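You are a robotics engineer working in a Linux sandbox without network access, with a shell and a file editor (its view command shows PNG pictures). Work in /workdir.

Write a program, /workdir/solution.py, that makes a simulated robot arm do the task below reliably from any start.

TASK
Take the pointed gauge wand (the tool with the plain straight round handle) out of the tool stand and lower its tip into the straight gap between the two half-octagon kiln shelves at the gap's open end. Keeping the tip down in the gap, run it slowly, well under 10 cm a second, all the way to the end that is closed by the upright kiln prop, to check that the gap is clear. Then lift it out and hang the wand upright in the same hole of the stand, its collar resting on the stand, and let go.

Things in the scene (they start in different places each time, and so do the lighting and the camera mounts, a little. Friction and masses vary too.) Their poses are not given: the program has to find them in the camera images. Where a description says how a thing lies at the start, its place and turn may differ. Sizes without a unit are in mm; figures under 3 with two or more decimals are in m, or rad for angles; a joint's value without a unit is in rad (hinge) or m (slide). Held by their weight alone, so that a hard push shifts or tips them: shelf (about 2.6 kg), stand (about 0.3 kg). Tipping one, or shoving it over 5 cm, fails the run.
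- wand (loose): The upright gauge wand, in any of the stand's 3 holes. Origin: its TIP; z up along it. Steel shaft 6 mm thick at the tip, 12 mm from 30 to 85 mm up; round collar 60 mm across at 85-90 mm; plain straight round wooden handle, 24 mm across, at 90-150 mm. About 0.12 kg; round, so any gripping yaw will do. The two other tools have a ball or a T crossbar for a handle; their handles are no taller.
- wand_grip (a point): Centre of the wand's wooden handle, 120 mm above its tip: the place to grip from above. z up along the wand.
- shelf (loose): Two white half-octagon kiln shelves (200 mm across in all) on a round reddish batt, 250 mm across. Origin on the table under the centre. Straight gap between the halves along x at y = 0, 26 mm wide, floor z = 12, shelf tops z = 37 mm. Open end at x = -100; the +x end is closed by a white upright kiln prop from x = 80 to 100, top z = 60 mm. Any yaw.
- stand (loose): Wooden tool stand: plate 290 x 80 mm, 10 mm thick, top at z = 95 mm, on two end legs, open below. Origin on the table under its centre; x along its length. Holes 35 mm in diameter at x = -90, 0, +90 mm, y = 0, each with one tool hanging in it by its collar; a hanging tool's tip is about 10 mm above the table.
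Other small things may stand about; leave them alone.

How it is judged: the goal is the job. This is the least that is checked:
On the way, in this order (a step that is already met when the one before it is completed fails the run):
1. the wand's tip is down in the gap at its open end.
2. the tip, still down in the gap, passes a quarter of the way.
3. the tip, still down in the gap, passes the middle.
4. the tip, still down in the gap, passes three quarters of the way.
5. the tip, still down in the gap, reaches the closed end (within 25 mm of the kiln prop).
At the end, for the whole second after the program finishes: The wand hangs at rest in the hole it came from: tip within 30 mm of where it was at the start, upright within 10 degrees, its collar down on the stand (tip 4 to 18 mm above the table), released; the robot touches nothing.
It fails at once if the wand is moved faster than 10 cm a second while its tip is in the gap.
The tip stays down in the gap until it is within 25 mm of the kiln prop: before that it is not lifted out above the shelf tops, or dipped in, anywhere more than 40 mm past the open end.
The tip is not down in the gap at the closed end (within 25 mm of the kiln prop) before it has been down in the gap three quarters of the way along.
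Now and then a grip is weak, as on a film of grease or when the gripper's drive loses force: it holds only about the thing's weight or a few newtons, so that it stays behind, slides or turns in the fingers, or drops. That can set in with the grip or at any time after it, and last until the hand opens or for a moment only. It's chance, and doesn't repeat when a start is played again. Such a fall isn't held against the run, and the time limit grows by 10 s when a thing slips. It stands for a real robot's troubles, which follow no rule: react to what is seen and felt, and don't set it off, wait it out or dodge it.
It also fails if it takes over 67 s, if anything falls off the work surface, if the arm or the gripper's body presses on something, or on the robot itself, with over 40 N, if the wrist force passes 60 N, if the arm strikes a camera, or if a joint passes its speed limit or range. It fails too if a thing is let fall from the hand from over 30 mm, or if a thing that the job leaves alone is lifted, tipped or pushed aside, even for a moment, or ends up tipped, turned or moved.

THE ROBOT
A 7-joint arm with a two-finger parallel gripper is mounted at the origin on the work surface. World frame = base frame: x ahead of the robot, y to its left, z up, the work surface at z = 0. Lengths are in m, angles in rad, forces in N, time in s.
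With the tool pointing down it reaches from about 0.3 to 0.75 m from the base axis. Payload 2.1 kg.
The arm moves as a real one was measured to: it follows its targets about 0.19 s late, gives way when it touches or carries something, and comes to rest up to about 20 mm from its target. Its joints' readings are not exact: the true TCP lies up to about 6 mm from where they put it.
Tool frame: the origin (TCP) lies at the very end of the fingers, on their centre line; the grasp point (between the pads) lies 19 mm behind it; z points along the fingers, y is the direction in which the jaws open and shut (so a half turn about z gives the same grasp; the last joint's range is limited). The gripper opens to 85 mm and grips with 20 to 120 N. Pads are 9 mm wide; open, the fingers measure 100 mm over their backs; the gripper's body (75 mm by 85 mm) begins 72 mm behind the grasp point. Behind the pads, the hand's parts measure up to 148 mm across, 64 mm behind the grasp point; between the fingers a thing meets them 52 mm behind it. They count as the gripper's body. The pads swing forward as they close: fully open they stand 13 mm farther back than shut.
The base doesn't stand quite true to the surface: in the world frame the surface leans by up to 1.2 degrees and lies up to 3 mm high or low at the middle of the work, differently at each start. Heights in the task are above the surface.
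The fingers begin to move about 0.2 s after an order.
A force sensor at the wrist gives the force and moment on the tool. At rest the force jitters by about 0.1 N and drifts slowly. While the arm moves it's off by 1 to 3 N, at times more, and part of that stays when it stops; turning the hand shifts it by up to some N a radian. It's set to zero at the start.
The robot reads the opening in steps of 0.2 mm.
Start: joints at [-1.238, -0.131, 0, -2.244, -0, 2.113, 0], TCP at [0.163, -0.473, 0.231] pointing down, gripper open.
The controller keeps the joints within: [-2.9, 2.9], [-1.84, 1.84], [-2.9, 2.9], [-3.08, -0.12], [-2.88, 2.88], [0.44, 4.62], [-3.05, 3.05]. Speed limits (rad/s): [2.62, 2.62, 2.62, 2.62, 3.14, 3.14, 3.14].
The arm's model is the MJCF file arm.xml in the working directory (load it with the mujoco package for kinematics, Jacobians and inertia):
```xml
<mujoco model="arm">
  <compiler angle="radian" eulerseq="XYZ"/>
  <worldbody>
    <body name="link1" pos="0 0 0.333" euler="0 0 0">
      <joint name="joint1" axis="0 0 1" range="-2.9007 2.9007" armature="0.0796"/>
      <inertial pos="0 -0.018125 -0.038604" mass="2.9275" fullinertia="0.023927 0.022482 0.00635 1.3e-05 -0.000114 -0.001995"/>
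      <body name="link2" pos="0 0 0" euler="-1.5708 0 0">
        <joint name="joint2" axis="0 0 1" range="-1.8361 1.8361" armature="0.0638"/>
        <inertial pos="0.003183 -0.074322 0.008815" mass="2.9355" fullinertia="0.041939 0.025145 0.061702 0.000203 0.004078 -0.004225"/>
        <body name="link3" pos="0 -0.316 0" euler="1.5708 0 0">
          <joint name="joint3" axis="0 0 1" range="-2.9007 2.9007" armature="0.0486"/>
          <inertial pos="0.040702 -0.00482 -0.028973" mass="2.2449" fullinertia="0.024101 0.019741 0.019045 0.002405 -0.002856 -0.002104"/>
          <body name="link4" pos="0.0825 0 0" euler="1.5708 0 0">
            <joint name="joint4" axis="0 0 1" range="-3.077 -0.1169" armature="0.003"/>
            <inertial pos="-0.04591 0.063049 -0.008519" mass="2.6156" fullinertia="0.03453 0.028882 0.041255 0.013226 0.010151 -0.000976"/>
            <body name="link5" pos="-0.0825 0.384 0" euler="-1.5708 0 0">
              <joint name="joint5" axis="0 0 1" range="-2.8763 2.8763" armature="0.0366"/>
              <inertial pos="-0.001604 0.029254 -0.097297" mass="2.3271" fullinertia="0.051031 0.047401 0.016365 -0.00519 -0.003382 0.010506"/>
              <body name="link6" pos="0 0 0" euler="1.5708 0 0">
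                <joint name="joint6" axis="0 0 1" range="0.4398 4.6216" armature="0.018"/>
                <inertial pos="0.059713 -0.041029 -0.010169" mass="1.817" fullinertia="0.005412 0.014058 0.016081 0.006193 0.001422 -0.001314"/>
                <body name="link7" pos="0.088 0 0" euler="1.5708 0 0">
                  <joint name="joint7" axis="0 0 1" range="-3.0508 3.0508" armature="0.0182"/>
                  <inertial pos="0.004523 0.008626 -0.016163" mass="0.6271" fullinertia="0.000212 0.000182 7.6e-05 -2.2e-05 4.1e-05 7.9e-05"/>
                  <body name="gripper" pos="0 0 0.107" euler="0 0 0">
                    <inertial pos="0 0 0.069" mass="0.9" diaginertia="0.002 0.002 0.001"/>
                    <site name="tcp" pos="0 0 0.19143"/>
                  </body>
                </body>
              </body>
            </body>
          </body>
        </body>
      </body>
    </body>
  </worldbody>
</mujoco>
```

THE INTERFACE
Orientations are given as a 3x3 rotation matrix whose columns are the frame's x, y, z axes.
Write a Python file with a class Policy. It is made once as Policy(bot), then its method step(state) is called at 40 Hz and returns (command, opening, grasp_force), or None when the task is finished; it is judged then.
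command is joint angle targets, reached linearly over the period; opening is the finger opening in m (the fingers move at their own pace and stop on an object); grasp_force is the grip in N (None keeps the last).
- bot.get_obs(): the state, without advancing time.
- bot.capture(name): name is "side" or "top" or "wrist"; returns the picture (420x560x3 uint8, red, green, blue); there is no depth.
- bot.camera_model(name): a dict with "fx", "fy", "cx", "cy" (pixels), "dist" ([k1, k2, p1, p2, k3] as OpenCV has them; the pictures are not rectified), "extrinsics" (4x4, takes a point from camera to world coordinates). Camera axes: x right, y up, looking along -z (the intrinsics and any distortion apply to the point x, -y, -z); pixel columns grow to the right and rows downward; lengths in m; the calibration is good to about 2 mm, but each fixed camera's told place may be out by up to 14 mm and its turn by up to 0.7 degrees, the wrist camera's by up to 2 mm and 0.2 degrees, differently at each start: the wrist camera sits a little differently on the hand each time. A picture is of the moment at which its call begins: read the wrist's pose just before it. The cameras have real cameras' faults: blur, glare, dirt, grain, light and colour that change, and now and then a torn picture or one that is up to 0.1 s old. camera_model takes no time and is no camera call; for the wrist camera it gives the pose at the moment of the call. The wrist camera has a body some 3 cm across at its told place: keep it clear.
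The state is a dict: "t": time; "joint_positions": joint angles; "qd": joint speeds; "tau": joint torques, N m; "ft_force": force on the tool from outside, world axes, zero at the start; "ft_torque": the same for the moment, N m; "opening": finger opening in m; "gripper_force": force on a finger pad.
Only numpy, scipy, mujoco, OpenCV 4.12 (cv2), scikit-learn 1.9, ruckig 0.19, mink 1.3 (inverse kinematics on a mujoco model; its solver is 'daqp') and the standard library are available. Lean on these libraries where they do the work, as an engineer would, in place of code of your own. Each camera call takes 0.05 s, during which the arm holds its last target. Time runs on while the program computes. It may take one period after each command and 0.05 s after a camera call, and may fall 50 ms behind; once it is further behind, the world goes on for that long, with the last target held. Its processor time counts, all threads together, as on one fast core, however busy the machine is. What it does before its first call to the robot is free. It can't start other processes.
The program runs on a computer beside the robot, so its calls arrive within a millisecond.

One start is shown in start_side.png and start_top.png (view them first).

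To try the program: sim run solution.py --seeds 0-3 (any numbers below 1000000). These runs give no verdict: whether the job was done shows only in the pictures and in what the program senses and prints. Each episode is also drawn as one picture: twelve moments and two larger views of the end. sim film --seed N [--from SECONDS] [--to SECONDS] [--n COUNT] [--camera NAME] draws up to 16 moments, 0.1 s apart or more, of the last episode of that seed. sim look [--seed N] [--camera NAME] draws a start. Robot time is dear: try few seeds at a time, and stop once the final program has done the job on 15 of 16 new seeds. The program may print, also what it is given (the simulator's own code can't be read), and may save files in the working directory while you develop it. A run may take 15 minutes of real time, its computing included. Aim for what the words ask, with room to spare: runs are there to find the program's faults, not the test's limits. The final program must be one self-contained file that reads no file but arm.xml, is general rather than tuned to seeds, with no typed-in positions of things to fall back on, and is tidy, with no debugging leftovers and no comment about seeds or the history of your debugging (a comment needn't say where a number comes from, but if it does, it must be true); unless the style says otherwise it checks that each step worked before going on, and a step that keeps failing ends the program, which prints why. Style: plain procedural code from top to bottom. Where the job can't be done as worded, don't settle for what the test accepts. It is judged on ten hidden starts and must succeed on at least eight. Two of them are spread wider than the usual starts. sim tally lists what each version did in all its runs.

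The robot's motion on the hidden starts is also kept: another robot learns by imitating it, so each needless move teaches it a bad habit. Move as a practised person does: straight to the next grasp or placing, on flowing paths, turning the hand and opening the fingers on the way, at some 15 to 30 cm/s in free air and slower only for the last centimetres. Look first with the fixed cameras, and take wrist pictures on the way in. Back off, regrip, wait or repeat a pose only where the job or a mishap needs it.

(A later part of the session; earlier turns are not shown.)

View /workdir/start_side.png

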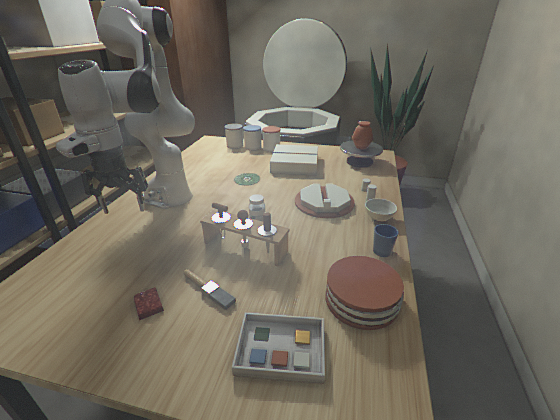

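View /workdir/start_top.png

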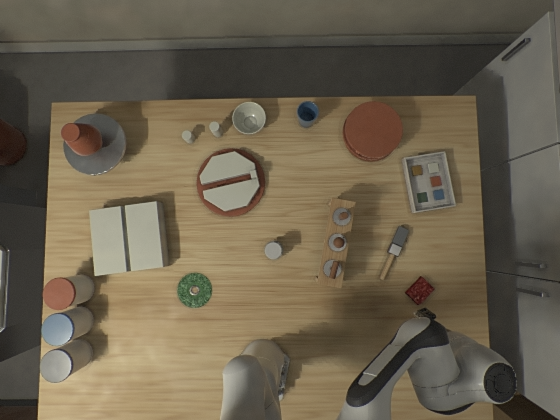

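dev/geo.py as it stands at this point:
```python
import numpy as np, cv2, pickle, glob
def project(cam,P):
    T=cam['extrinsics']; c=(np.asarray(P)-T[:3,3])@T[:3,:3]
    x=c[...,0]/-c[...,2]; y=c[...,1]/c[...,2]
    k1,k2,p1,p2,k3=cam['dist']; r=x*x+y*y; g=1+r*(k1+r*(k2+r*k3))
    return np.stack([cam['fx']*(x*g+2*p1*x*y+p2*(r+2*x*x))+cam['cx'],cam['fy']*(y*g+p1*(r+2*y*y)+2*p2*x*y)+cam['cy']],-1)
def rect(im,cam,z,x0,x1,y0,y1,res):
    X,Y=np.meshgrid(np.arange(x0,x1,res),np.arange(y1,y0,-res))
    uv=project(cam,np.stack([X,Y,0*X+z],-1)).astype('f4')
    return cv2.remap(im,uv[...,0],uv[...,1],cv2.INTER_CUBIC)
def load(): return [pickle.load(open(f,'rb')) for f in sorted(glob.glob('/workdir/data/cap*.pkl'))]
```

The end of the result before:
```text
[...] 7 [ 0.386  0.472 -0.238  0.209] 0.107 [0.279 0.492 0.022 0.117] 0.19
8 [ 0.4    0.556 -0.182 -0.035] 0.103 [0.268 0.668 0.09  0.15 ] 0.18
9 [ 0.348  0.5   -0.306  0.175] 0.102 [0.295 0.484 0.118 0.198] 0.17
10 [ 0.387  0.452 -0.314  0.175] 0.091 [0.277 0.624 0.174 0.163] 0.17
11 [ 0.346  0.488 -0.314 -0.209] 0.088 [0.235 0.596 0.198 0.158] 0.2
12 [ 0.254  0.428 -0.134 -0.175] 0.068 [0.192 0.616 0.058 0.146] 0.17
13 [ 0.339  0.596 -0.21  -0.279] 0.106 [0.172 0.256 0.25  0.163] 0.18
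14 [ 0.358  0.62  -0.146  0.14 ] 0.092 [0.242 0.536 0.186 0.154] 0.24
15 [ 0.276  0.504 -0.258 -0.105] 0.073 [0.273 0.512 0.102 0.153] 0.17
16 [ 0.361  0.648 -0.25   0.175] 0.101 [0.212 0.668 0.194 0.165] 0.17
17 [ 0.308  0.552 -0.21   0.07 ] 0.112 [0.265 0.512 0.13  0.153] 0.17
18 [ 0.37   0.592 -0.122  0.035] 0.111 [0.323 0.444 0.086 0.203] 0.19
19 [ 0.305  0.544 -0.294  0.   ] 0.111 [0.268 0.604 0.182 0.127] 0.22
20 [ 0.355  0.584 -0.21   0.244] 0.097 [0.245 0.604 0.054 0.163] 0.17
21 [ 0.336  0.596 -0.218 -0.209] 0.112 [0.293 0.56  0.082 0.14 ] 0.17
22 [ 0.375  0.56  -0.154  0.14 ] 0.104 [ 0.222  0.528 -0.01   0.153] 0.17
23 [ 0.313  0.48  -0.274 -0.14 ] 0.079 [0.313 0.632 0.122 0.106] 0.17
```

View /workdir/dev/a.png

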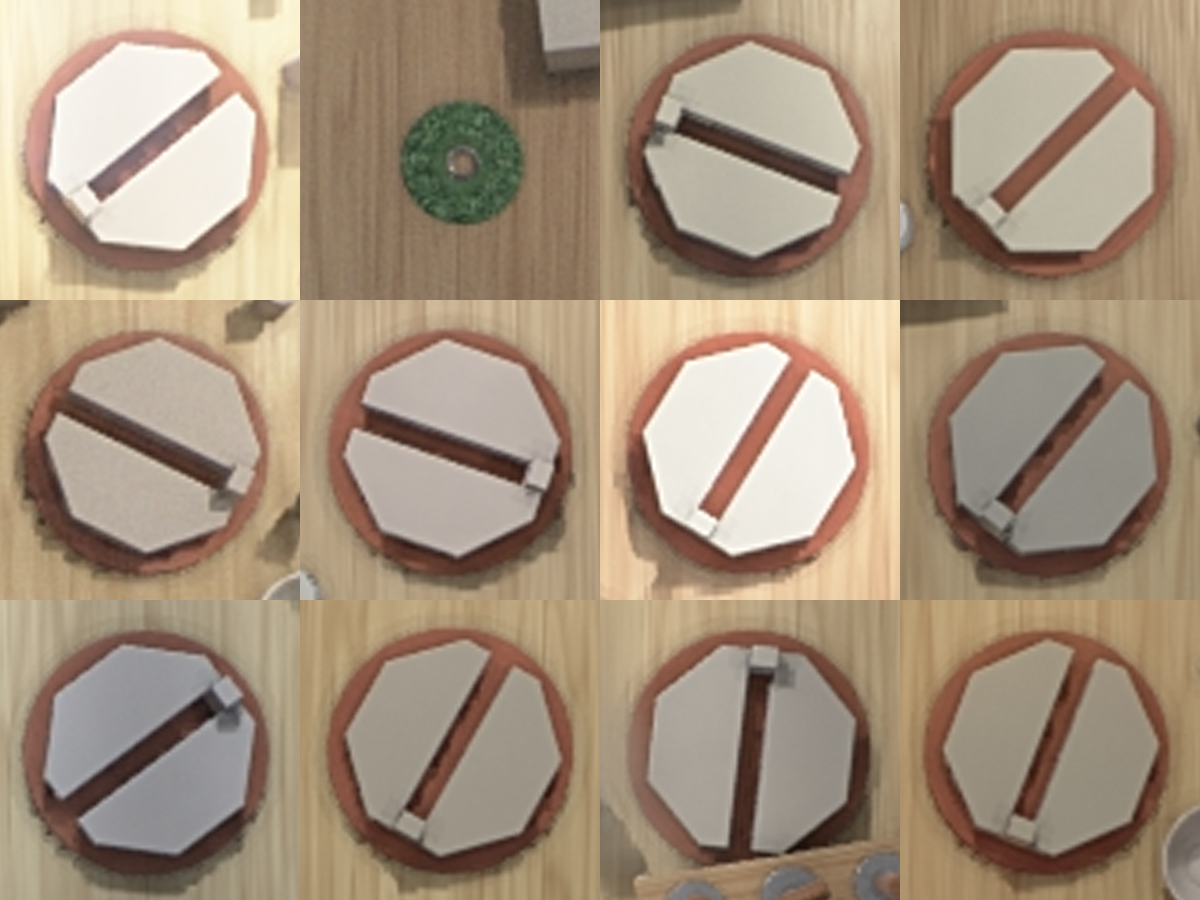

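```bash
cd /workdir; cat > dev/ex1.py <<'E'
import sys; sys.path.insert(0,'/workdir/dev')
import numpy as np, pickle, glob, mujoco, mink
E
sed -n '1,200p' dev/geo.py | grep -v '^def load' > dev/ex1.py; sed -n '2,/^if __name__/p' dev/coarse.py | grep -v '^if __name' >> dev/ex1.py; cat >> dev/ex1.py <<'E'
import mujoco, mink
model=mujoco.MjModel.from_xml_path('arm.xml')
def down(yaw):
    c,s=np.cos(yaw),np.sin(yaw); return np.array([[c,s,0],[s,-c,0],[0,0,-1.]])
class Policy:
    def __init__(s,bot):
        s.bot=bot; s.log=[]; s.pics=[]; s.g=s.run()
    def step(s,st):
        s.st=st
        r=next(s.g,None)
        if r is None:
            pickle.dump((s.log,s.pics,s.info),open('/workdir/data/ex%03d.pkl'%len(glob.glob('/workdir/data/ex*')),'wb'))
        else: s.log.append((st,r[0].copy()))
        return r
    def run(s):
        b=s.bot; cam=b.camera_model('top'); L=logim(b.capture('top'))
        (_,x,y,a),_=find_stand(L,cam); _,sx,sy,_=find_shelf(L,cam); s.info=(x,y,a,sx,sy)
        conf=mink.Configuration(model); conf.update(s.st['joint_positions'])
        task=mink.FrameTask('tcp','site',1,1); post=mink.PostureTask(model,1e-2); post.set_target(conf.q)
        p=np.r_[conf.data.site_xpos[0],-1.238]
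        def go(t,T,hold=0,pic=False):
            nonlocal p
            n=int(T*40); p0=p.copy()
            for i in range(n+int(hold*40)):
                u=min(1,(i+1)/n); u=u**3*(10-15*u+6*u*u); p=p0+(np.array(t)-p0)*u
                task.set_target(mink.SE3.from_rotation_and_translation(mink.SO3.from_matrix(down(p[3])),p[:3]))
                for _ in range(2): conf.integrate_inplace(mink.solve_ik(conf,[task,post],1,'daqp',1e-6),1)
                if pic and i%12==11: s.pics.append((b.get_obs(),b.camera_model('wrist'),b.capture('wrist')))
                yield conf.q,.06,40
        Y=a-np.pi/2
        yield from go([x,y,.26,Y],2.2,.8,True)
        yield from go([x,y,.19,Y],.8,.8,True)
        yield from go([sx,sy-.08,.2,Y],2,1,True)
        yield from go([sx,sy+.08,.2,Y],4,1)
        yield from go([sx-.1,sy+.08,.2,Y],3,1)
        yield from go([sx-.1,sy+.08,.15,Y],1.5,1,True)
E
sim run dev/ex1.py --seeds 0,2 ; python - <<'E'
import pickle,cv2,numpy as np
try: import matplotlib; print('mpl')
except Exception as e: print(e)
log,pics,info=pickle.load(open('data/ex000.pkl','rb'))
print(len(pics))
ims=[pics[i][2][...,::-1] for i in [2,3,4,5,8,13,16,17,18,19,23,-1]]
cv2.imwrite('dev/a.png',np.vstack([np.hstack(ims[i:i+3]) for i in range(0,12,3)]))
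E
```

View /workdir/dev/a.png

```text
seed 0: ran (22.17 s, 0.07 s of it while the program computed)
  peaks (forces smoothed over 0.04 s; joint_speed as a share of its limit): {'wrist_N': 1.99, 'joint_speed': 0.33}
seed 2: ran (22.1 s)
  peaks (forces smoothed over 0.04 s; joint_speed as a share of its limit): {'wrist_N': 1.42, 'joint_speed': 0.39}
seed 0 drawn, picture: /workdir/pics/film_26_0.png
seed 2 drawn, picture: /workdir/pics/film_26_2.png
2 run
No module named 'matplotlib'
33
```

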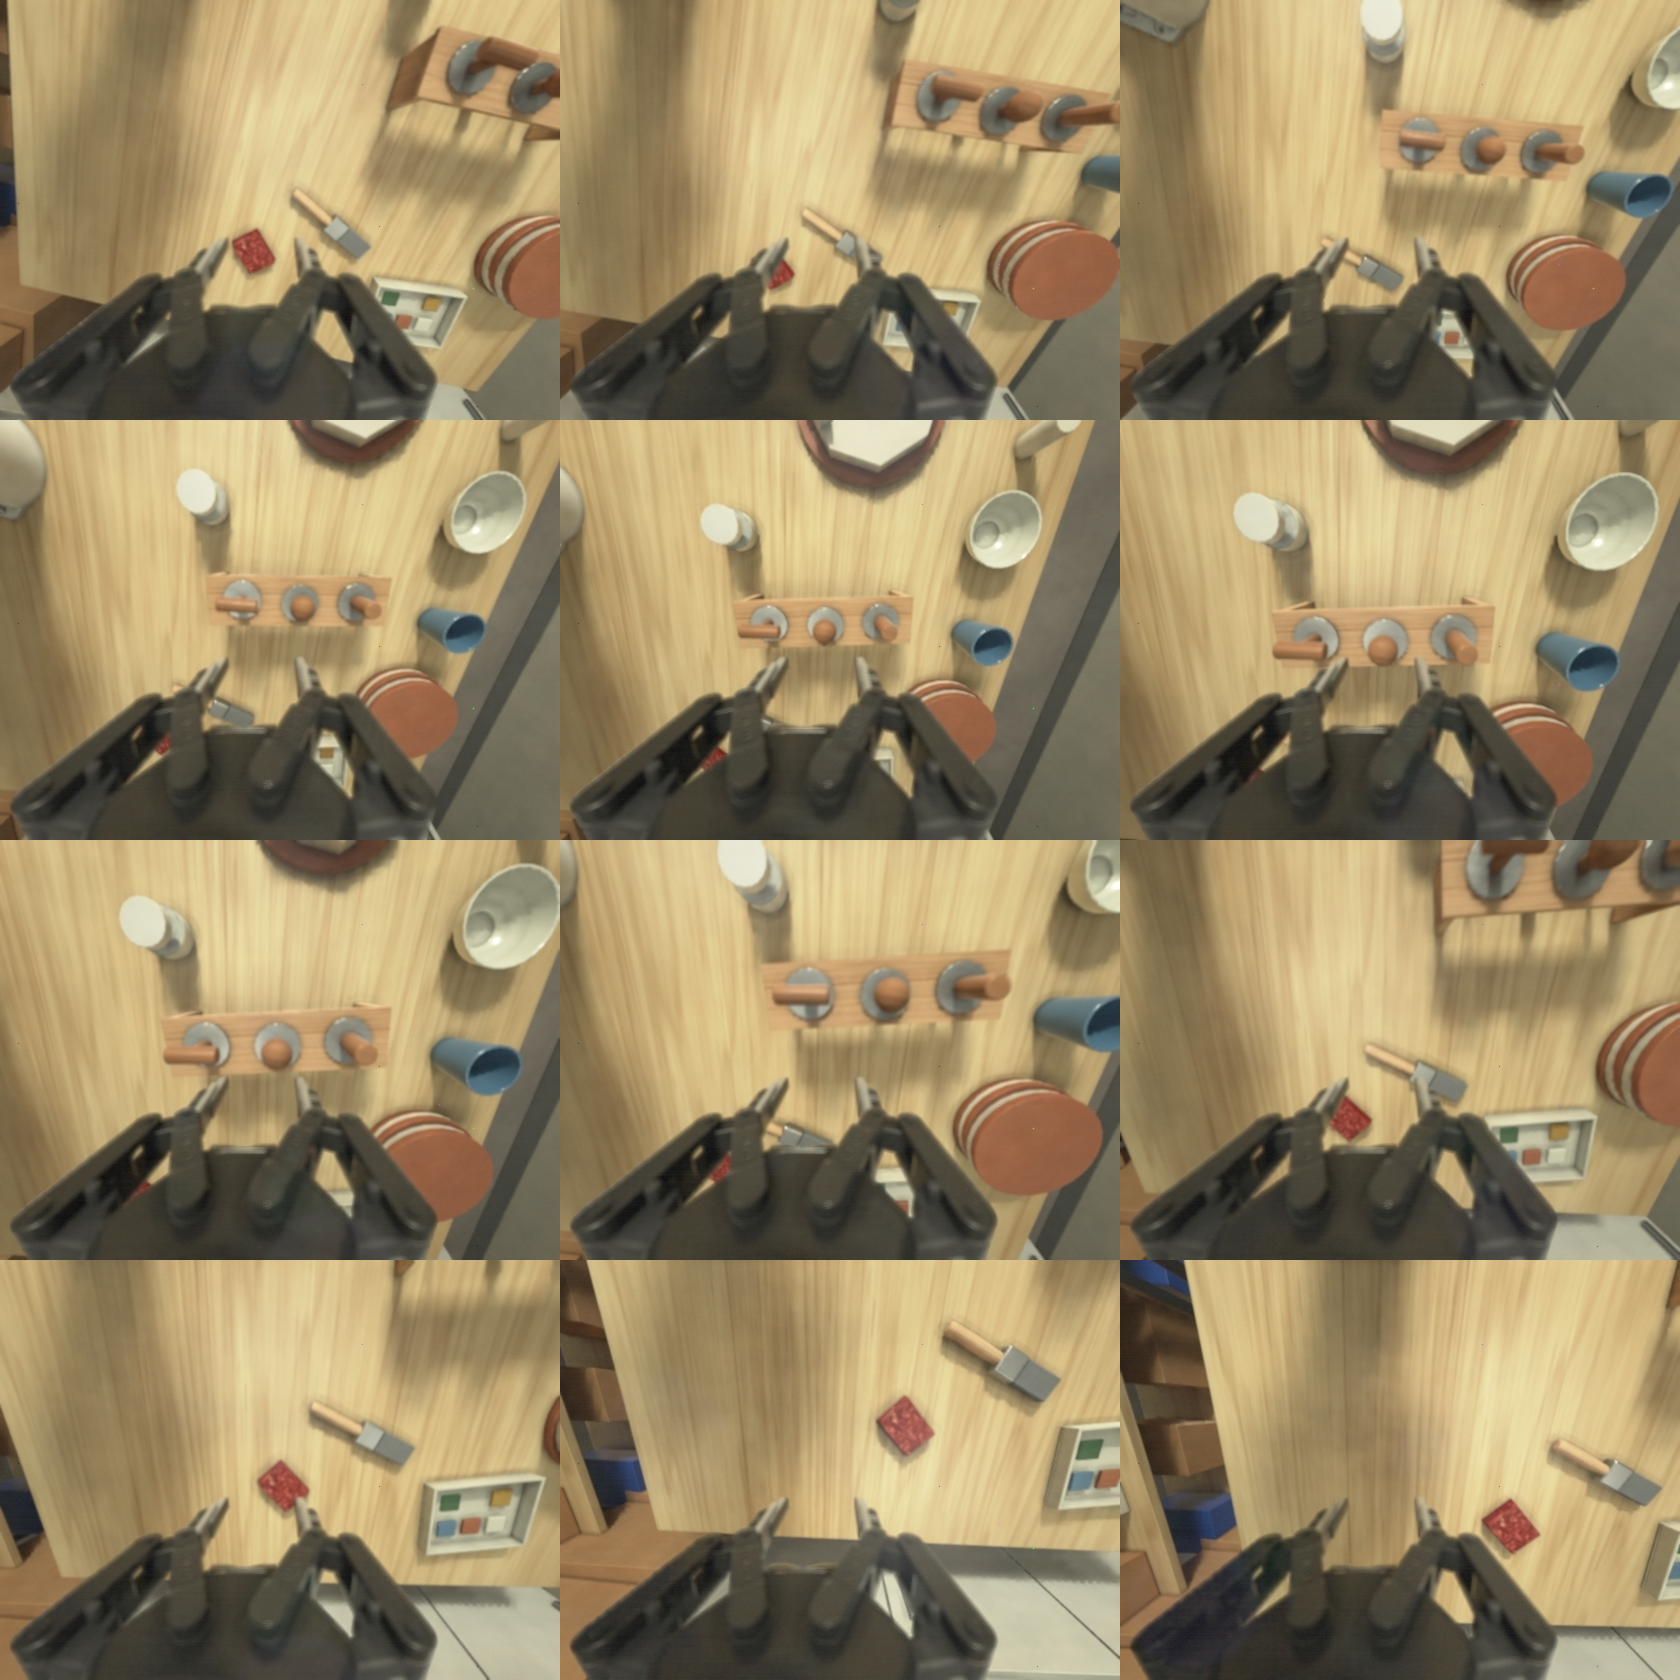

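```bash
cd /workdir; cat >> dev/geo.py <<'E'
def plot(t,series,fn,w=1600,h=200):
    rows=[]
    for name,Y in series:
        Y=np.asarray(Y,float).reshape(len(t),-1); im=np.full((h,w,3),255,'u1'); lo,hi=np.nanmin(Y),np.nanmax(Y)+1e-9
        X=(np.asarray(t)-t[0])/(t[-1]-t[0])*(w-1); f=lambda y:(h-5)-(y-lo)/(hi-lo)*(h-10)
        for s in range(int(t[0])+1,int(t[-1])+1):
            x=int((s-t[0])/(t[-1]-t[0])*w); cv2.line(im,(x,0),(x,h),(230,)*3); cv2.putText(im,str(s),(x,h-3),0,.35,(0,0,0))
        cv2.line(im,(0,int(f(0))),(w,int(f(0))),(180,)*3)
        for k in range(Y.shape[1]): cv2.polylines(im,[np.c_[X,f(np.nan_to_num(Y[:,k]))].astype('i4')],False,[(0,0,255),(0,160,0),(255,0,0),(0,0,0),(200,0,200),(0,180,220),(200,200,0)][k%7],1,cv2.LINE_AA)
        cv2.putText(im,f'{name} [{lo:.3g},{hi:.3g}]',(5,15),0,.5,(0,0,0)); im[-1]=0; rows.append(im)
    cv2.imwrite(fn,np.vstack(rows))
import mujoco
_m=mujoco.MjModel.from_xml_path('/workdir/arm.xml');_d=mujoco.MjData(_m)
def fk(q):
    _d.qpos[:]=q;mujoco.mj_kinematics(_m,_d);T=np.eye(4);T[:3,:3]=_d.site_xmat[0].reshape(3,3);T[:3,3]=_d.site_xpos[0];return T
E
cat > dev/t.py <<'E'
from geo import *
log,pics,info=pickle.load(open('data/ex001.pkl','rb'))
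t=np.array([s['t'] for s,c in log]);q=np.array([s['joint_positions'] for s,c in log]);c=np.array([c for s,c in log]);qd=np.array([s['qd'] for s,c in log])
cd=np.stack([np.interp(t-.19,t+.025,c[:,j]) for j in range(7)],1)
P=np.array([fk(x)[:3,3] for x in q]);C=np.array([fk(x)[:3,3] for x in cd])
S=[('err mm',(P-C)*1e3),('vel',np.gradient(P,t,axis=0)),('F',[s['ft_force'] for s,c in log])]
for j in range(7): S.append((f'j{j+1} err mrad, vel*50',np.c_[(cd-q)[:,j]*1e3,np.clip(np.gradient(cd[:,j],t)*50,-10,10),np.clip(np.gradient(q[:,j],t)*50,-10,10)]))
plot(t,S,'dev/a.png',h=160)
print(np.unique(np.diff(t).round(3)))
ims=[pics[i][2][...,::-1] for i in [8,13,17,18,19,23]]
cv2.imwrite('dev/b.png',np.vstack([np.hstack(ims[i:i+3]) for i in range(0,6,3)]))
E
python dev/t.py
```

View /workdir/dev/a.png

View /workdir/dev/b.png

```text
[0.025 0.075]
```

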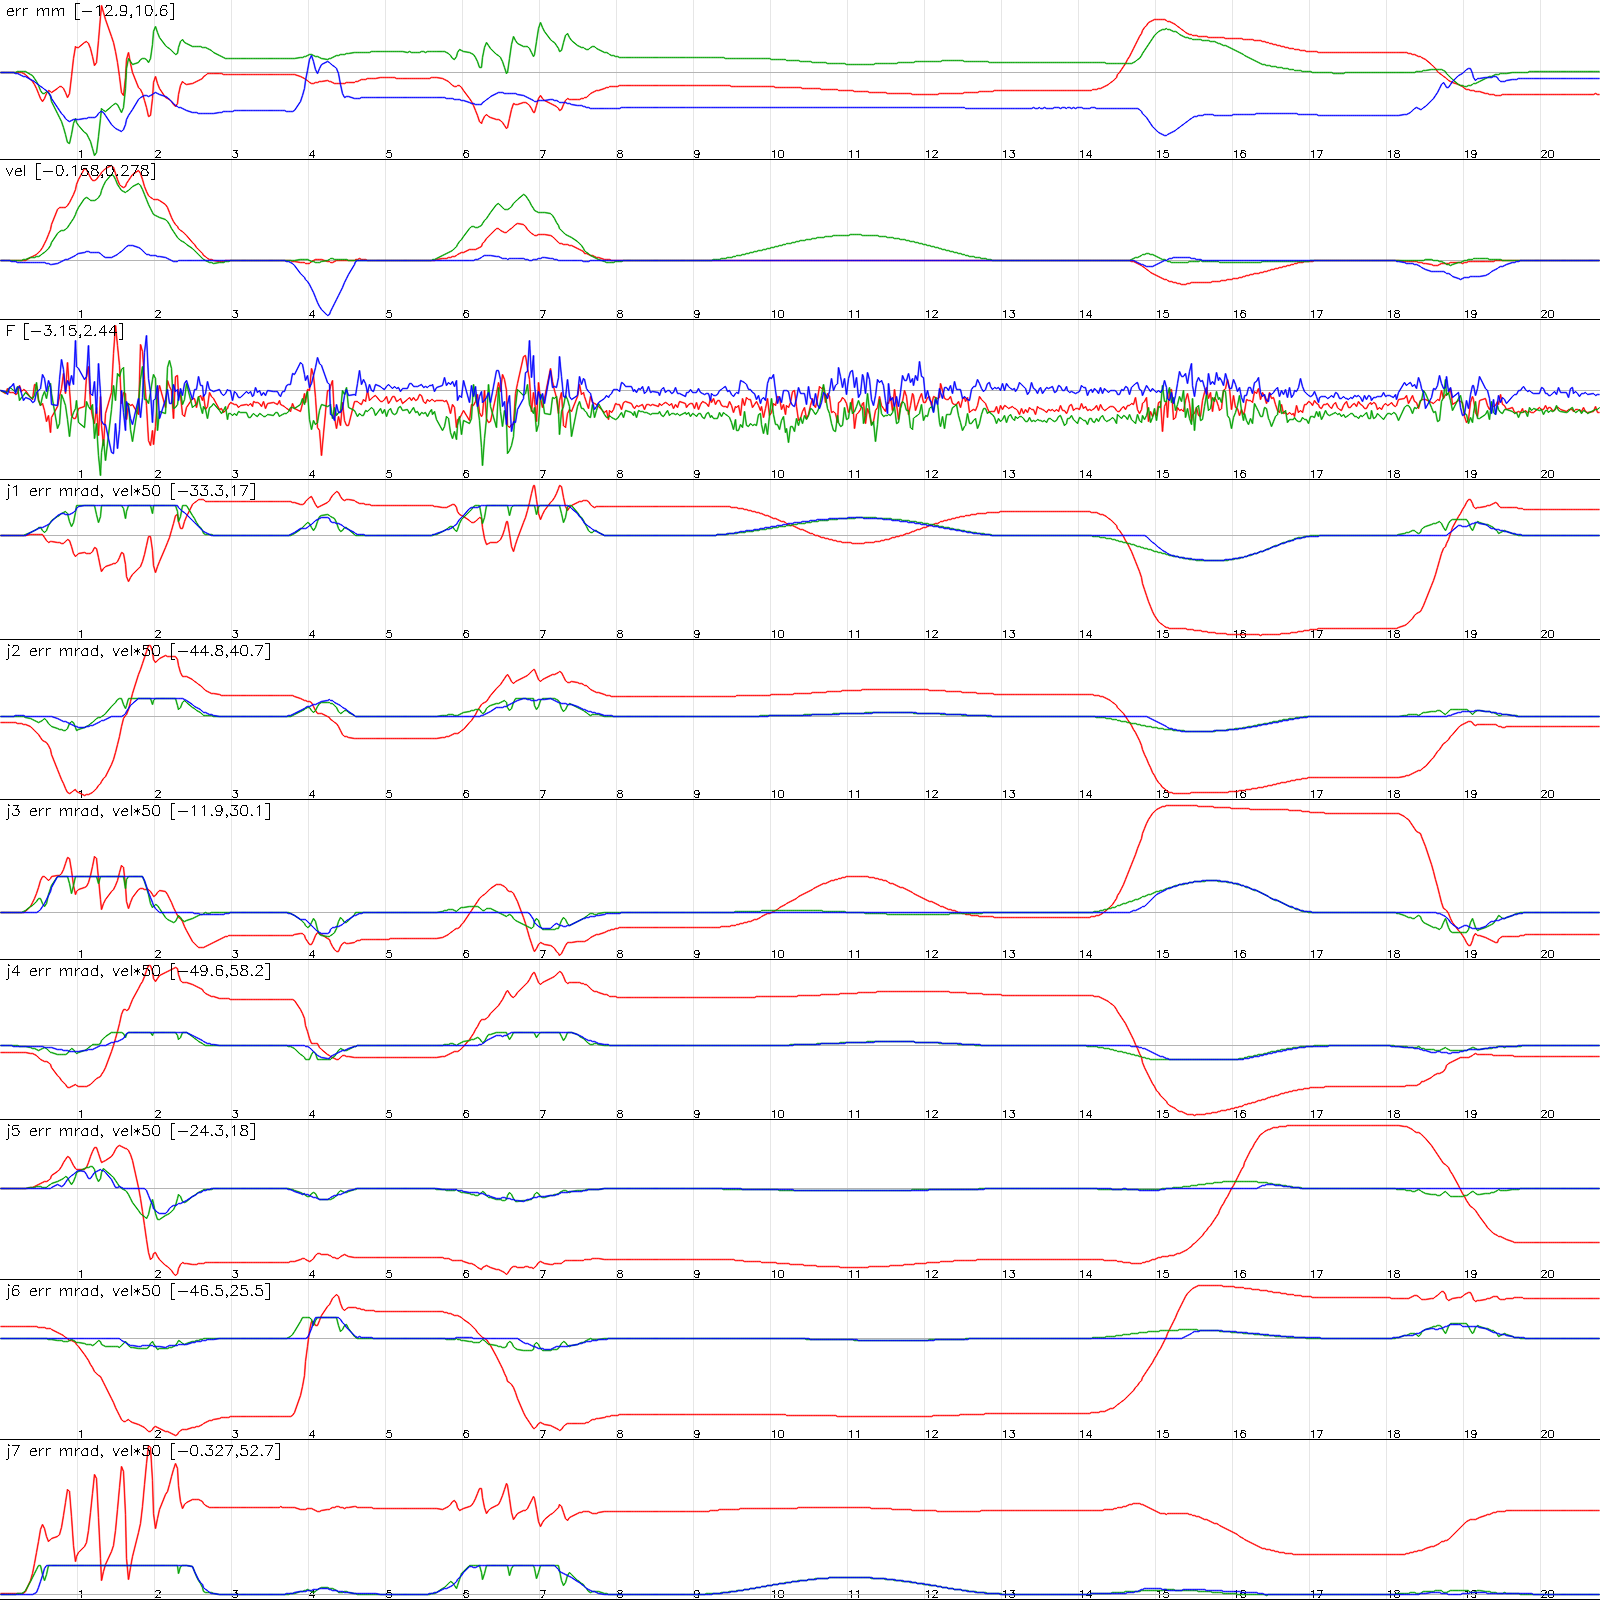

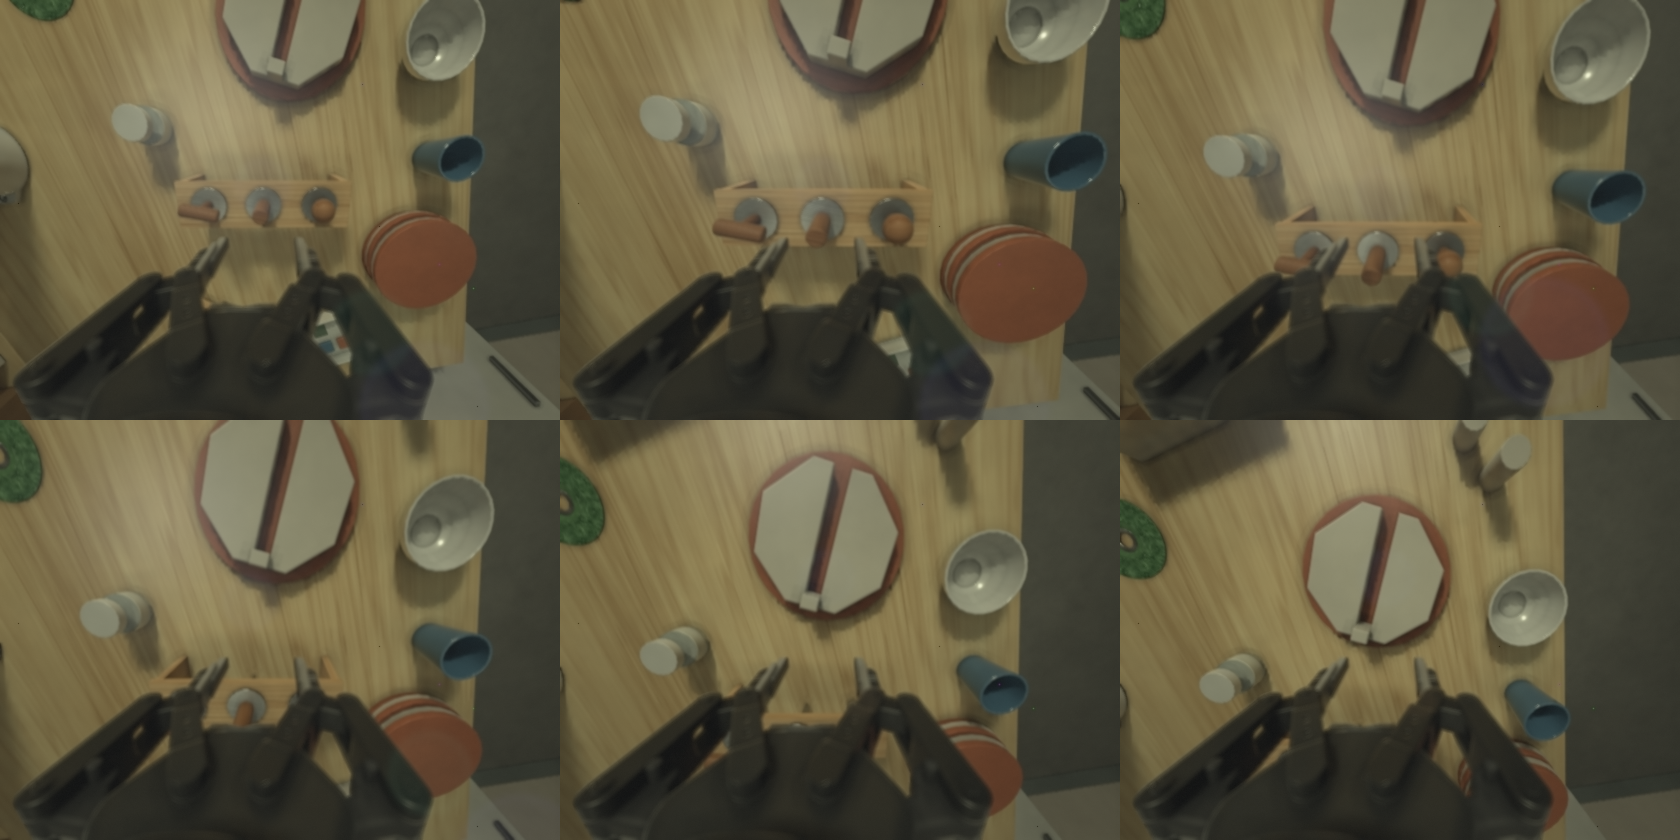

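```bash
cd /workdir; cat > dev/ident.py <<'E'
from geo import *
from geo import _m as m,_d as d
from scipy.signal import savgol_filter
from scipy.optimize import least_squares
np.set_printoptions(precision=3,suppress=True,linewidth=150)
R=[]
for f in sorted(glob.glob('data/ex*.pkl')):
    log=pickle.load(open(f,'rb'))[0]
    t=np.array([s['t'] for s,c in log]);q=np.array([s['joint_positions'] for s,c in log]);c=np.array([c for s,c in log]);tau=np.array([s['tau'] for s,c in log])
    from scipy.interpolate import CubicSpline
    sp=CubicSpline(t,q); v=sp(t,1); a=sp(t,2)
    tc=np.c_[t,t+.025].ravel()+np.tile([1e-6,0],len(t)); cc=np.stack([np.r_[c[:1],c[:-1]],c],1).reshape(-1,7)
    Js=[];I=[];G=[]
    for k in range(len(t)):
        d.qpos[:]=q[k];d.qvel[:]=0;d.qacc[:]=0;mujoco.mj_inverse(m,d);g=d.qfrc_inverse.copy()
        d.qvel[:]=v[k];d.qacc[:]=a[k];mujoco.mj_inverse(m,d);I.append(d.qfrc_inverse-g);G.append(g)
        J=np.zeros((6,7));mujoco.mj_jacBody(m,d,J[:3],J[3:],m.body('gripper').id);Js.append(J)
    R.append((t,q,v,tc,cc,np.array(Js),np.array(I),tau-np.array(G)))
def res(x,show=False):
    out=[]
    for i,(t,q,v,tc,cc,J,I,tau) in enumerate(R):
        e=np.stack([np.interp(t-x[0],tc,cc[:,j]) for j in range(7)],1)-q
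        Kq=x[1:8];Dq=x[8:15];Kx=np.repeat(x[15:17],3);Dx=np.repeat(x[17:19],3)
        u=Kq*e-Dq*v+np.einsum('kij,ki->kj',J,Kx*np.einsum('kij,kj->ki',J,e)-Dx*np.einsum('kij,kj->ki',J,v))-I
        r=(u-x[19+14*i:26+14*i]*np.sign(v)-x[26+14*i:33+14*i])*(abs(v)>.01)
        out.append(r.ravel())
        if show: plot(t,[(f'j{j+1} u,sign,tau',np.c_[u[:,j],np.clip(v[:,j]*50,-1,1),tau[:,j]]) for j in range(7)],f'dev/{"ab"[i]}.png')
    return np.r_[np.concatenate(out),(x[1:8]/x0[1:8]-1).mean()*300]
x0=np.r_[.03,40,30,50,25,35,25,10,4,6,5,5,3,2,1,750,15,37,2,np.tile(np.r_[np.ones(7),np.zeros(7)],len(R))]
s=least_squares(res,x0,loss='soft_l1',f_scale=.1,x_scale=abs(x0)+.1);x=s.x
print(x[0],x[1:8],x[8:15],x[15:19],x[19:].reshape(-1,7),np.median(abs(s.fun[s.fun!=0])),sep='\n');res(x,True)
E
python dev/ident.py
```

View /workdir/dev/b.png

```text
0.04942831568450679
[39.428 25.509 39.626 20.732 43.659 21.726 14.248]
[6.54  6.691 6.143 4.911 4.614 2.516 1.947]
[314.268  13.861  35.096   2.198]
[[  0.785   0.88    0.594   0.812   0.949   0.663   0.624]
 [ -0.455  -1.306   0.312   0.835  -0.085  -0.123   0.042]
 [  0.85    0.935   0.612   0.775   0.938   0.679 -15.405]
 [ -0.527  -1.518   0.409   0.924  -0.043  -0.006  16.064]]
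0.042155792112190046
```

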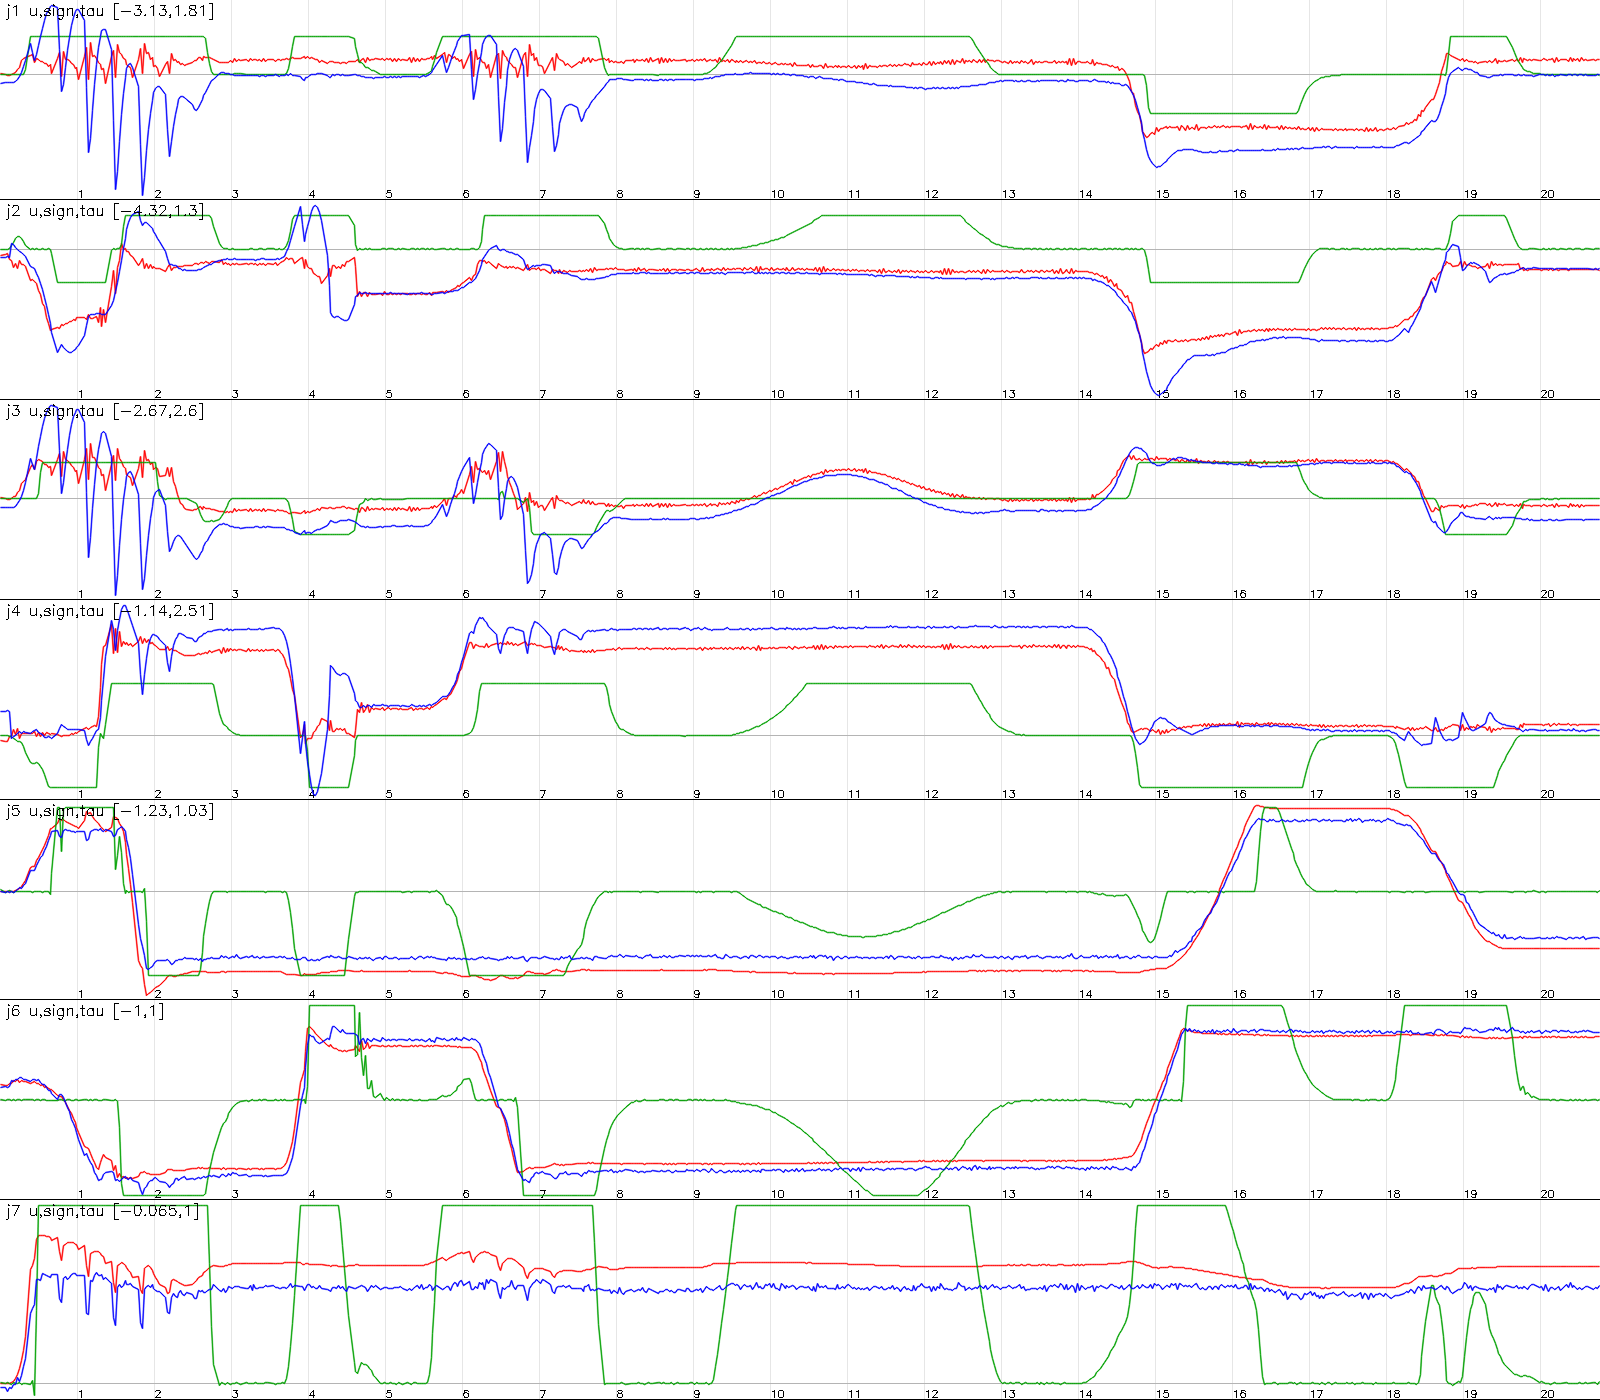

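```bash
cd /workdir; sed -i '/^def res/,$d' dev/ident.py; cat >> dev/ident.py <<'E'
def res(x,show=False):
    out=[]
    for i,(t,q,v,tc,cc,J,I,tau) in enumerate(R):
        e=np.stack([np.interp(t-x[0],tc,cc[:,j]) for j in range(7)],1)-q
        Kq=x[1:8];Dq=x[8:15];Kx=np.repeat(x[15:17],3);Dx=np.repeat(x[17:19],3)
        u=Kq*e-Dq*v+np.einsum('kij,ki->kj',J,Kx*np.einsum('kij,kj->ki',J,e)-Dx*np.einsum('kij,kj->ki',J,v))
        r=(u-tau-x[19+7*i:26+7*i])
        out.append(r.ravel())
        if show: plot(t,[(f'j{j+1} res,sign,tau-I',np.c_[r[:,j],np.clip(v[:,j]*50,-1,1),(tau-I)[:,j]]) for j in range(7)],f'dev/{"ab"[i]}.png')
    return np.concatenate(out)
x0=np.r_[.03,40,30,50,25,35,25,10,4,6,5,5,3,2,1,750,15,37,2,np.zeros(14)]
s=least_squares(res,x0,loss='soft_l1',f_scale=.1,x_scale=abs(x0)+.1);x=s.x
print(x[0],x[1:8],x[8:15],x[15:19],x[19:].reshape(-1,7),s.fun.reshape(-1,7).std(0),sep='\n');res(x,True)
for (t,q,v,tc,cc,J,I,tau) in R:
  print()
  for j in range(7):
    k=abs(v[:,j])>.01; A=np.c_[np.sign(v[k,j]),np.ones(k.sum()),v[k,j],I[k,j]]
    c=np.linalg.lstsq(A,tau[k,j],rcond=None)[0]; print(j,c,(A@c-tau[k,j]).std().round(3))
E
python dev/ident.py
```

```text
0.060953146756799075
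[38.064 26.943 52.323 26.42  34.132 23.709  9.145]
[5.551 5.849 7.187 6.075 3.392 2.517 1.128]
[389.469  16.45   42.068   2.454]
[[ 0.104 -0.299  0.11  -0.034 -0.004  0.012  0.017]
 [ 0.46  -0.1    0.357  0.066  0.012  0.037  0.021]]
[0.123 0.102 0.123 0.094 0.029 0.024 0.032]

0 [ 0.853 -0.625 -0.873  1.016] 0.216
1 [ 1.056 -1.28   0.598  1.081] 0.202
2 [ 0.761  0.259 -1.048  1.029] 0.247
3 [ 0.95   1.009 -0.14   1.015] 0.056
4 [ 0.853 -0.061 -0.751  0.672] 0.05
5 [ 0.715 -0.134  0.186  0.821] 0.021
6 [ 0.537 -0.006  0.035  2.234] 0.017

0 [ 0.973 -1.054 -0.424  1.031] 0.146
1 [ 0.961 -1.691  2.36   1.024] 0.278
2 [ 0.938  0.131 -1.445  1.062] 0.213
3 [ 0.992  1.075 -0.401  0.983] 0.052
4 [ 0.789 -0.013 -0.253  0.769] 0.035
5 [ 0.737 -0.027  0.024  0.78 ] 0.04
6 [ 0.27   0.27  -0.003  1.842] 0.016
```

```bash
cd /workdir; cat > dev/ctl.py <<'E'
from geo import *
import mink, ruckig, sys
np.set_printoptions(precision=2,suppress=True,linewidth=150)
KQ=np.array([39,28,51,26,34,24,9.5]);DQ=np.array([5,6,6.5,5.8,3.3,2.4,1.1]);KX=np.repeat([390,16],3);DX=np.repeat([41,2.4],3)
FC=np.array([.9,1,.8,.95,.8,.72,.5]);B0=np.array([-.7,-1.4,.2,1.05,0,0,0])
def down(yaw):
    c,s=np.cos(yaw),np.sin(yaw); return np.array([[c,s,0],[s,-c,0],[0,0,-1.]])
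model=mujoco.MjModel.from_xml_path('arm.xml')
def jac(m,d):
    J=np.zeros((6,7));mujoco.mj_jacBody(m,d,J[:3],J[3:],m.body('gripper').id);return J
def trial(seed,fc=.8,lam=4,v0=.015,kp=.7,ki=3,lead=.085,show=False):
    rg=np.random.default_rng(seed)
    m=mujoco.MjModel.from_xml_path('arm.xml');m.opt.gravity[:]=0;m.opt.timestep=.0025;m.dof_frictionloss[:]=FC*rg.uniform(.75,1.25,7)
    m.dof_solimp[:,:2]=[.99,.999];m.dof_solref[:,0]=.006;m.dof_armature[:]+=.01
    bias=B0+rg.normal(0,.3,7)*[1,1,1,1,.2,.2,.1]
    d=mujoco.MjData(m);d.qpos[:]=[-1.238,-.131,0,-2.244,0,2.113,0];mujoco.mj_forward(m,d)
    conf=mink.Configuration(model);conf.update(d.qpos);task=mink.FrameTask('tcp','site',1,1);post=mink.PostureTask(model,[0,0,.1,0,0,0,0]);post.set_target(conf.q)
    otg=ruckig.Ruckig(4);inp=ruckig.InputParameter(4);inp.current_position=[*conf.data.site_xpos[0],-1.238];tr=ruckig.Trajectory(4);inp.synchronization=ruckig.Synchronization.Phase
    a=rg.uniform(0,6.28);u=np.array([np.cos(a),np.sin(a)])*.08;c=np.array([.58,.1])
    W=[([.5,-.25,.2,-1.5],.25,0),([.503,-.248,.11,-1.5],.1,.8),([.503,-.248,.25,-1.5],.2,0),([*(c-u),.17,-1.5],.25,0),([*(c-u),.12,-1.5],.05,0),([*(c+u),.12,-1.5],.04,0),([*(c+u),.25,-1.5],.06,.5)]
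    ct=[-1,0];cq=[d.qpos.copy()]*2;H=[(0,conf.q)];integ=B0.copy();vp=np.zeros(7);L=[];tl=0;n=0
    def adv(T):
        for _ in range(round(T/.0025)):
            k=np.searchsorted(ct,d.time-.06);k=min(k,len(ct)-1);w=np.clip((d.time-.06-ct[k-1])/(ct[k]-ct[k-1]),0,1);cmd=cq[k-1]*(1-w)+cq[k]*w
            J=jac(m,d);e=cmd-d.qpos;d.qfrc_applied[:]=KQ*e-DQ*d.qvel+J.T@(KX*(J@e)-DX*(J@d.qvel))-bias;mujoco.mj_step(m,d)
    for wi,(tg,v,hold) in enumerate(W):
        inp.target_position=tg;inp.max_velocity=[v,v,v,1];inp.max_acceleration=[.6,.6,.6,3];inp.max_jerk=[3,3,3,15];done=None
        while done is None or d.time<done+hold:
            t=d.time;dt=max(t-tl,.025);tl=t;otg.calculate(inp,tr);p,vv,aa=tr.at_time(min(dt,tr.duration));inp.current_position,inp.current_velocity,inp.current_acceleration=p,vv,aa
            if tr.duration<=dt and done is None: done=t
            q0=conf.q;task.set_target(mink.SE3.from_rotation_and_translation(mink.SO3.from_matrix(down(p[3])),np.array(p[:3])))
            conf.integrate_inplace(mink.solve_ik(conf,[task,post],1,'daqp',1e-5),1)
            qr=conf.q;vr=(qr-q0)/dt;ar=(vr-vp)/dt;vp=vr;H.append((t+lead,qr))
            hq=np.array([h[1] for h in H[-8:]]);ht=[h[0] for h in H[-8:]];qn=np.array([np.interp(t,ht,hq[:,j]) for j in range(7)]);e=qn-d.qpos
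            J=jac(model,conf.data);K=np.diag(KQ)+J.T@(KX[:,None]*J);D=np.diag(DQ)+J.T@(DX[:,None]*J);M=np.zeros((7,7));mujoco.mj_crb(model,conf.data);Ma=np.zeros(7);mujoco.mj_mulM(model,conf.data,Ma,ar)
            integ=np.clip(integ+ki*dt*(K@e),B0-2,B0+2)
            cmd=qr+kp*e+np.linalg.solve(K,D@vr+Ma+fc*FC*np.tanh((vr+lam*e)/v0)+integ)
            A,Bm=fk(d.qpos),fk(qn);L.append((t,wi,*(A[:3,3]+.1*A[:3,2]-Bm[:3,3]-.1*Bm[:3,2])*1e3,*(A[:3,3]+.1*A[:3,2]),*(cmd-qr)))
            ct.append(t+1e-6);cq.append(cq[-1]);ct.append(t+.025);cq.append(cmd);adv(.025);n+=1
            if n%12==0: adv(.05)
    L=np.array(L);V=np.gradient(L[:,5:8],L[:,0],axis=0)
    if show: plot(L[:,0],[('err',L[:,2:5]),('v',V),('cmd',L[:,8:])],'dev/a.png',h=300)
    return [abs(L[:,2:5]).max(),abs(L[L[:,1]==1][-32:,2:5]).max(),abs(L[L[:,1]==5][:,2:5]).max(),np.linalg.norm(V[L[:,1]==5],axis=1).max()*100,abs(V[L[:,1]==1][-16:]).max()*1e3]
if __name__=='__main__':
  for kw in [{},dict(fc=0),dict(fc=0,kp=2,ki=6),dict(kp=0),dict(kp=1.5),dict(lam=0),dict(lam=1.5),dict(lam=1.5,v0=.006),dict(lam=1.5,kp=1.5),dict(ki=1),dict(ki=6),dict(fc=1),dict(lead=.11)]:
    r=np.array([trial(s,**kw) for s in range(4)]);print(kw,r.mean(0),r.max(0))
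  trial(0,show=True)
E
python dev/ctl.py
```

View /workdir/dev/a.png

```text
{} [3.24 1.96 2.24 5.57 0.85] [3.69 2.02 2.92 6.09 2.66]
{'fc': 0} [6.52 1.57 3.41 5.37 0.56] [7.52 1.75 3.88 5.89 1.19]
{'fc': 0, 'kp': 2, 'ki': 6} [ 991.1   211.15  935.13 1293.84 2462.9 ] [1007.4   219.78  948.13 1412.74 2550.53]
{'kp': 0} [4.57 1.17 2.12 5.21 0.44] [5.61 1.31 2.81 5.44 1.13]
{'kp': 1.5} [4.36 2.29 3.73 8.1  7.1 ] [4.75 2.79 4.24 8.71 7.46]
{'lam': 0} [3.33 1.98 2.45 5.63 2.93] [3.76 2.08 2.98 6.33 3.79]
{'lam': 1.5} [3.35 1.97 2.35 5.59 1.88] [3.67 2.06 2.89 6.27 3.53]
{'lam': 1.5, 'v0': 0.006} [3.14 1.91 2.23 5.45 1.08] [3.64 1.98 2.96 5.85 3.7 ]
{'lam': 1.5, 'kp': 1.5} [4.38 2.33 3.85 8.27 3.15] [4.77 2.88 4.46 9.75 6.57]
{'ki': 1} [3.28 1.51 1.83 5.24 0.15] [3.58 1.64 2.8  5.96 0.21]
{'ki': 6} [4.42 2.32 1.75 5.49 4.09] [5.01 2.89 2.38 5.91 8.63]
{'fc': 1} [2.83 1.87 2.04 5.7  0.95] [3.06 2.01 2.87 6.42 1.75]
{'lead': 0.11} [4.63 0.71 1.83 5.24 0.55] [4.74 0.95 2.73 6.06 0.71]
```

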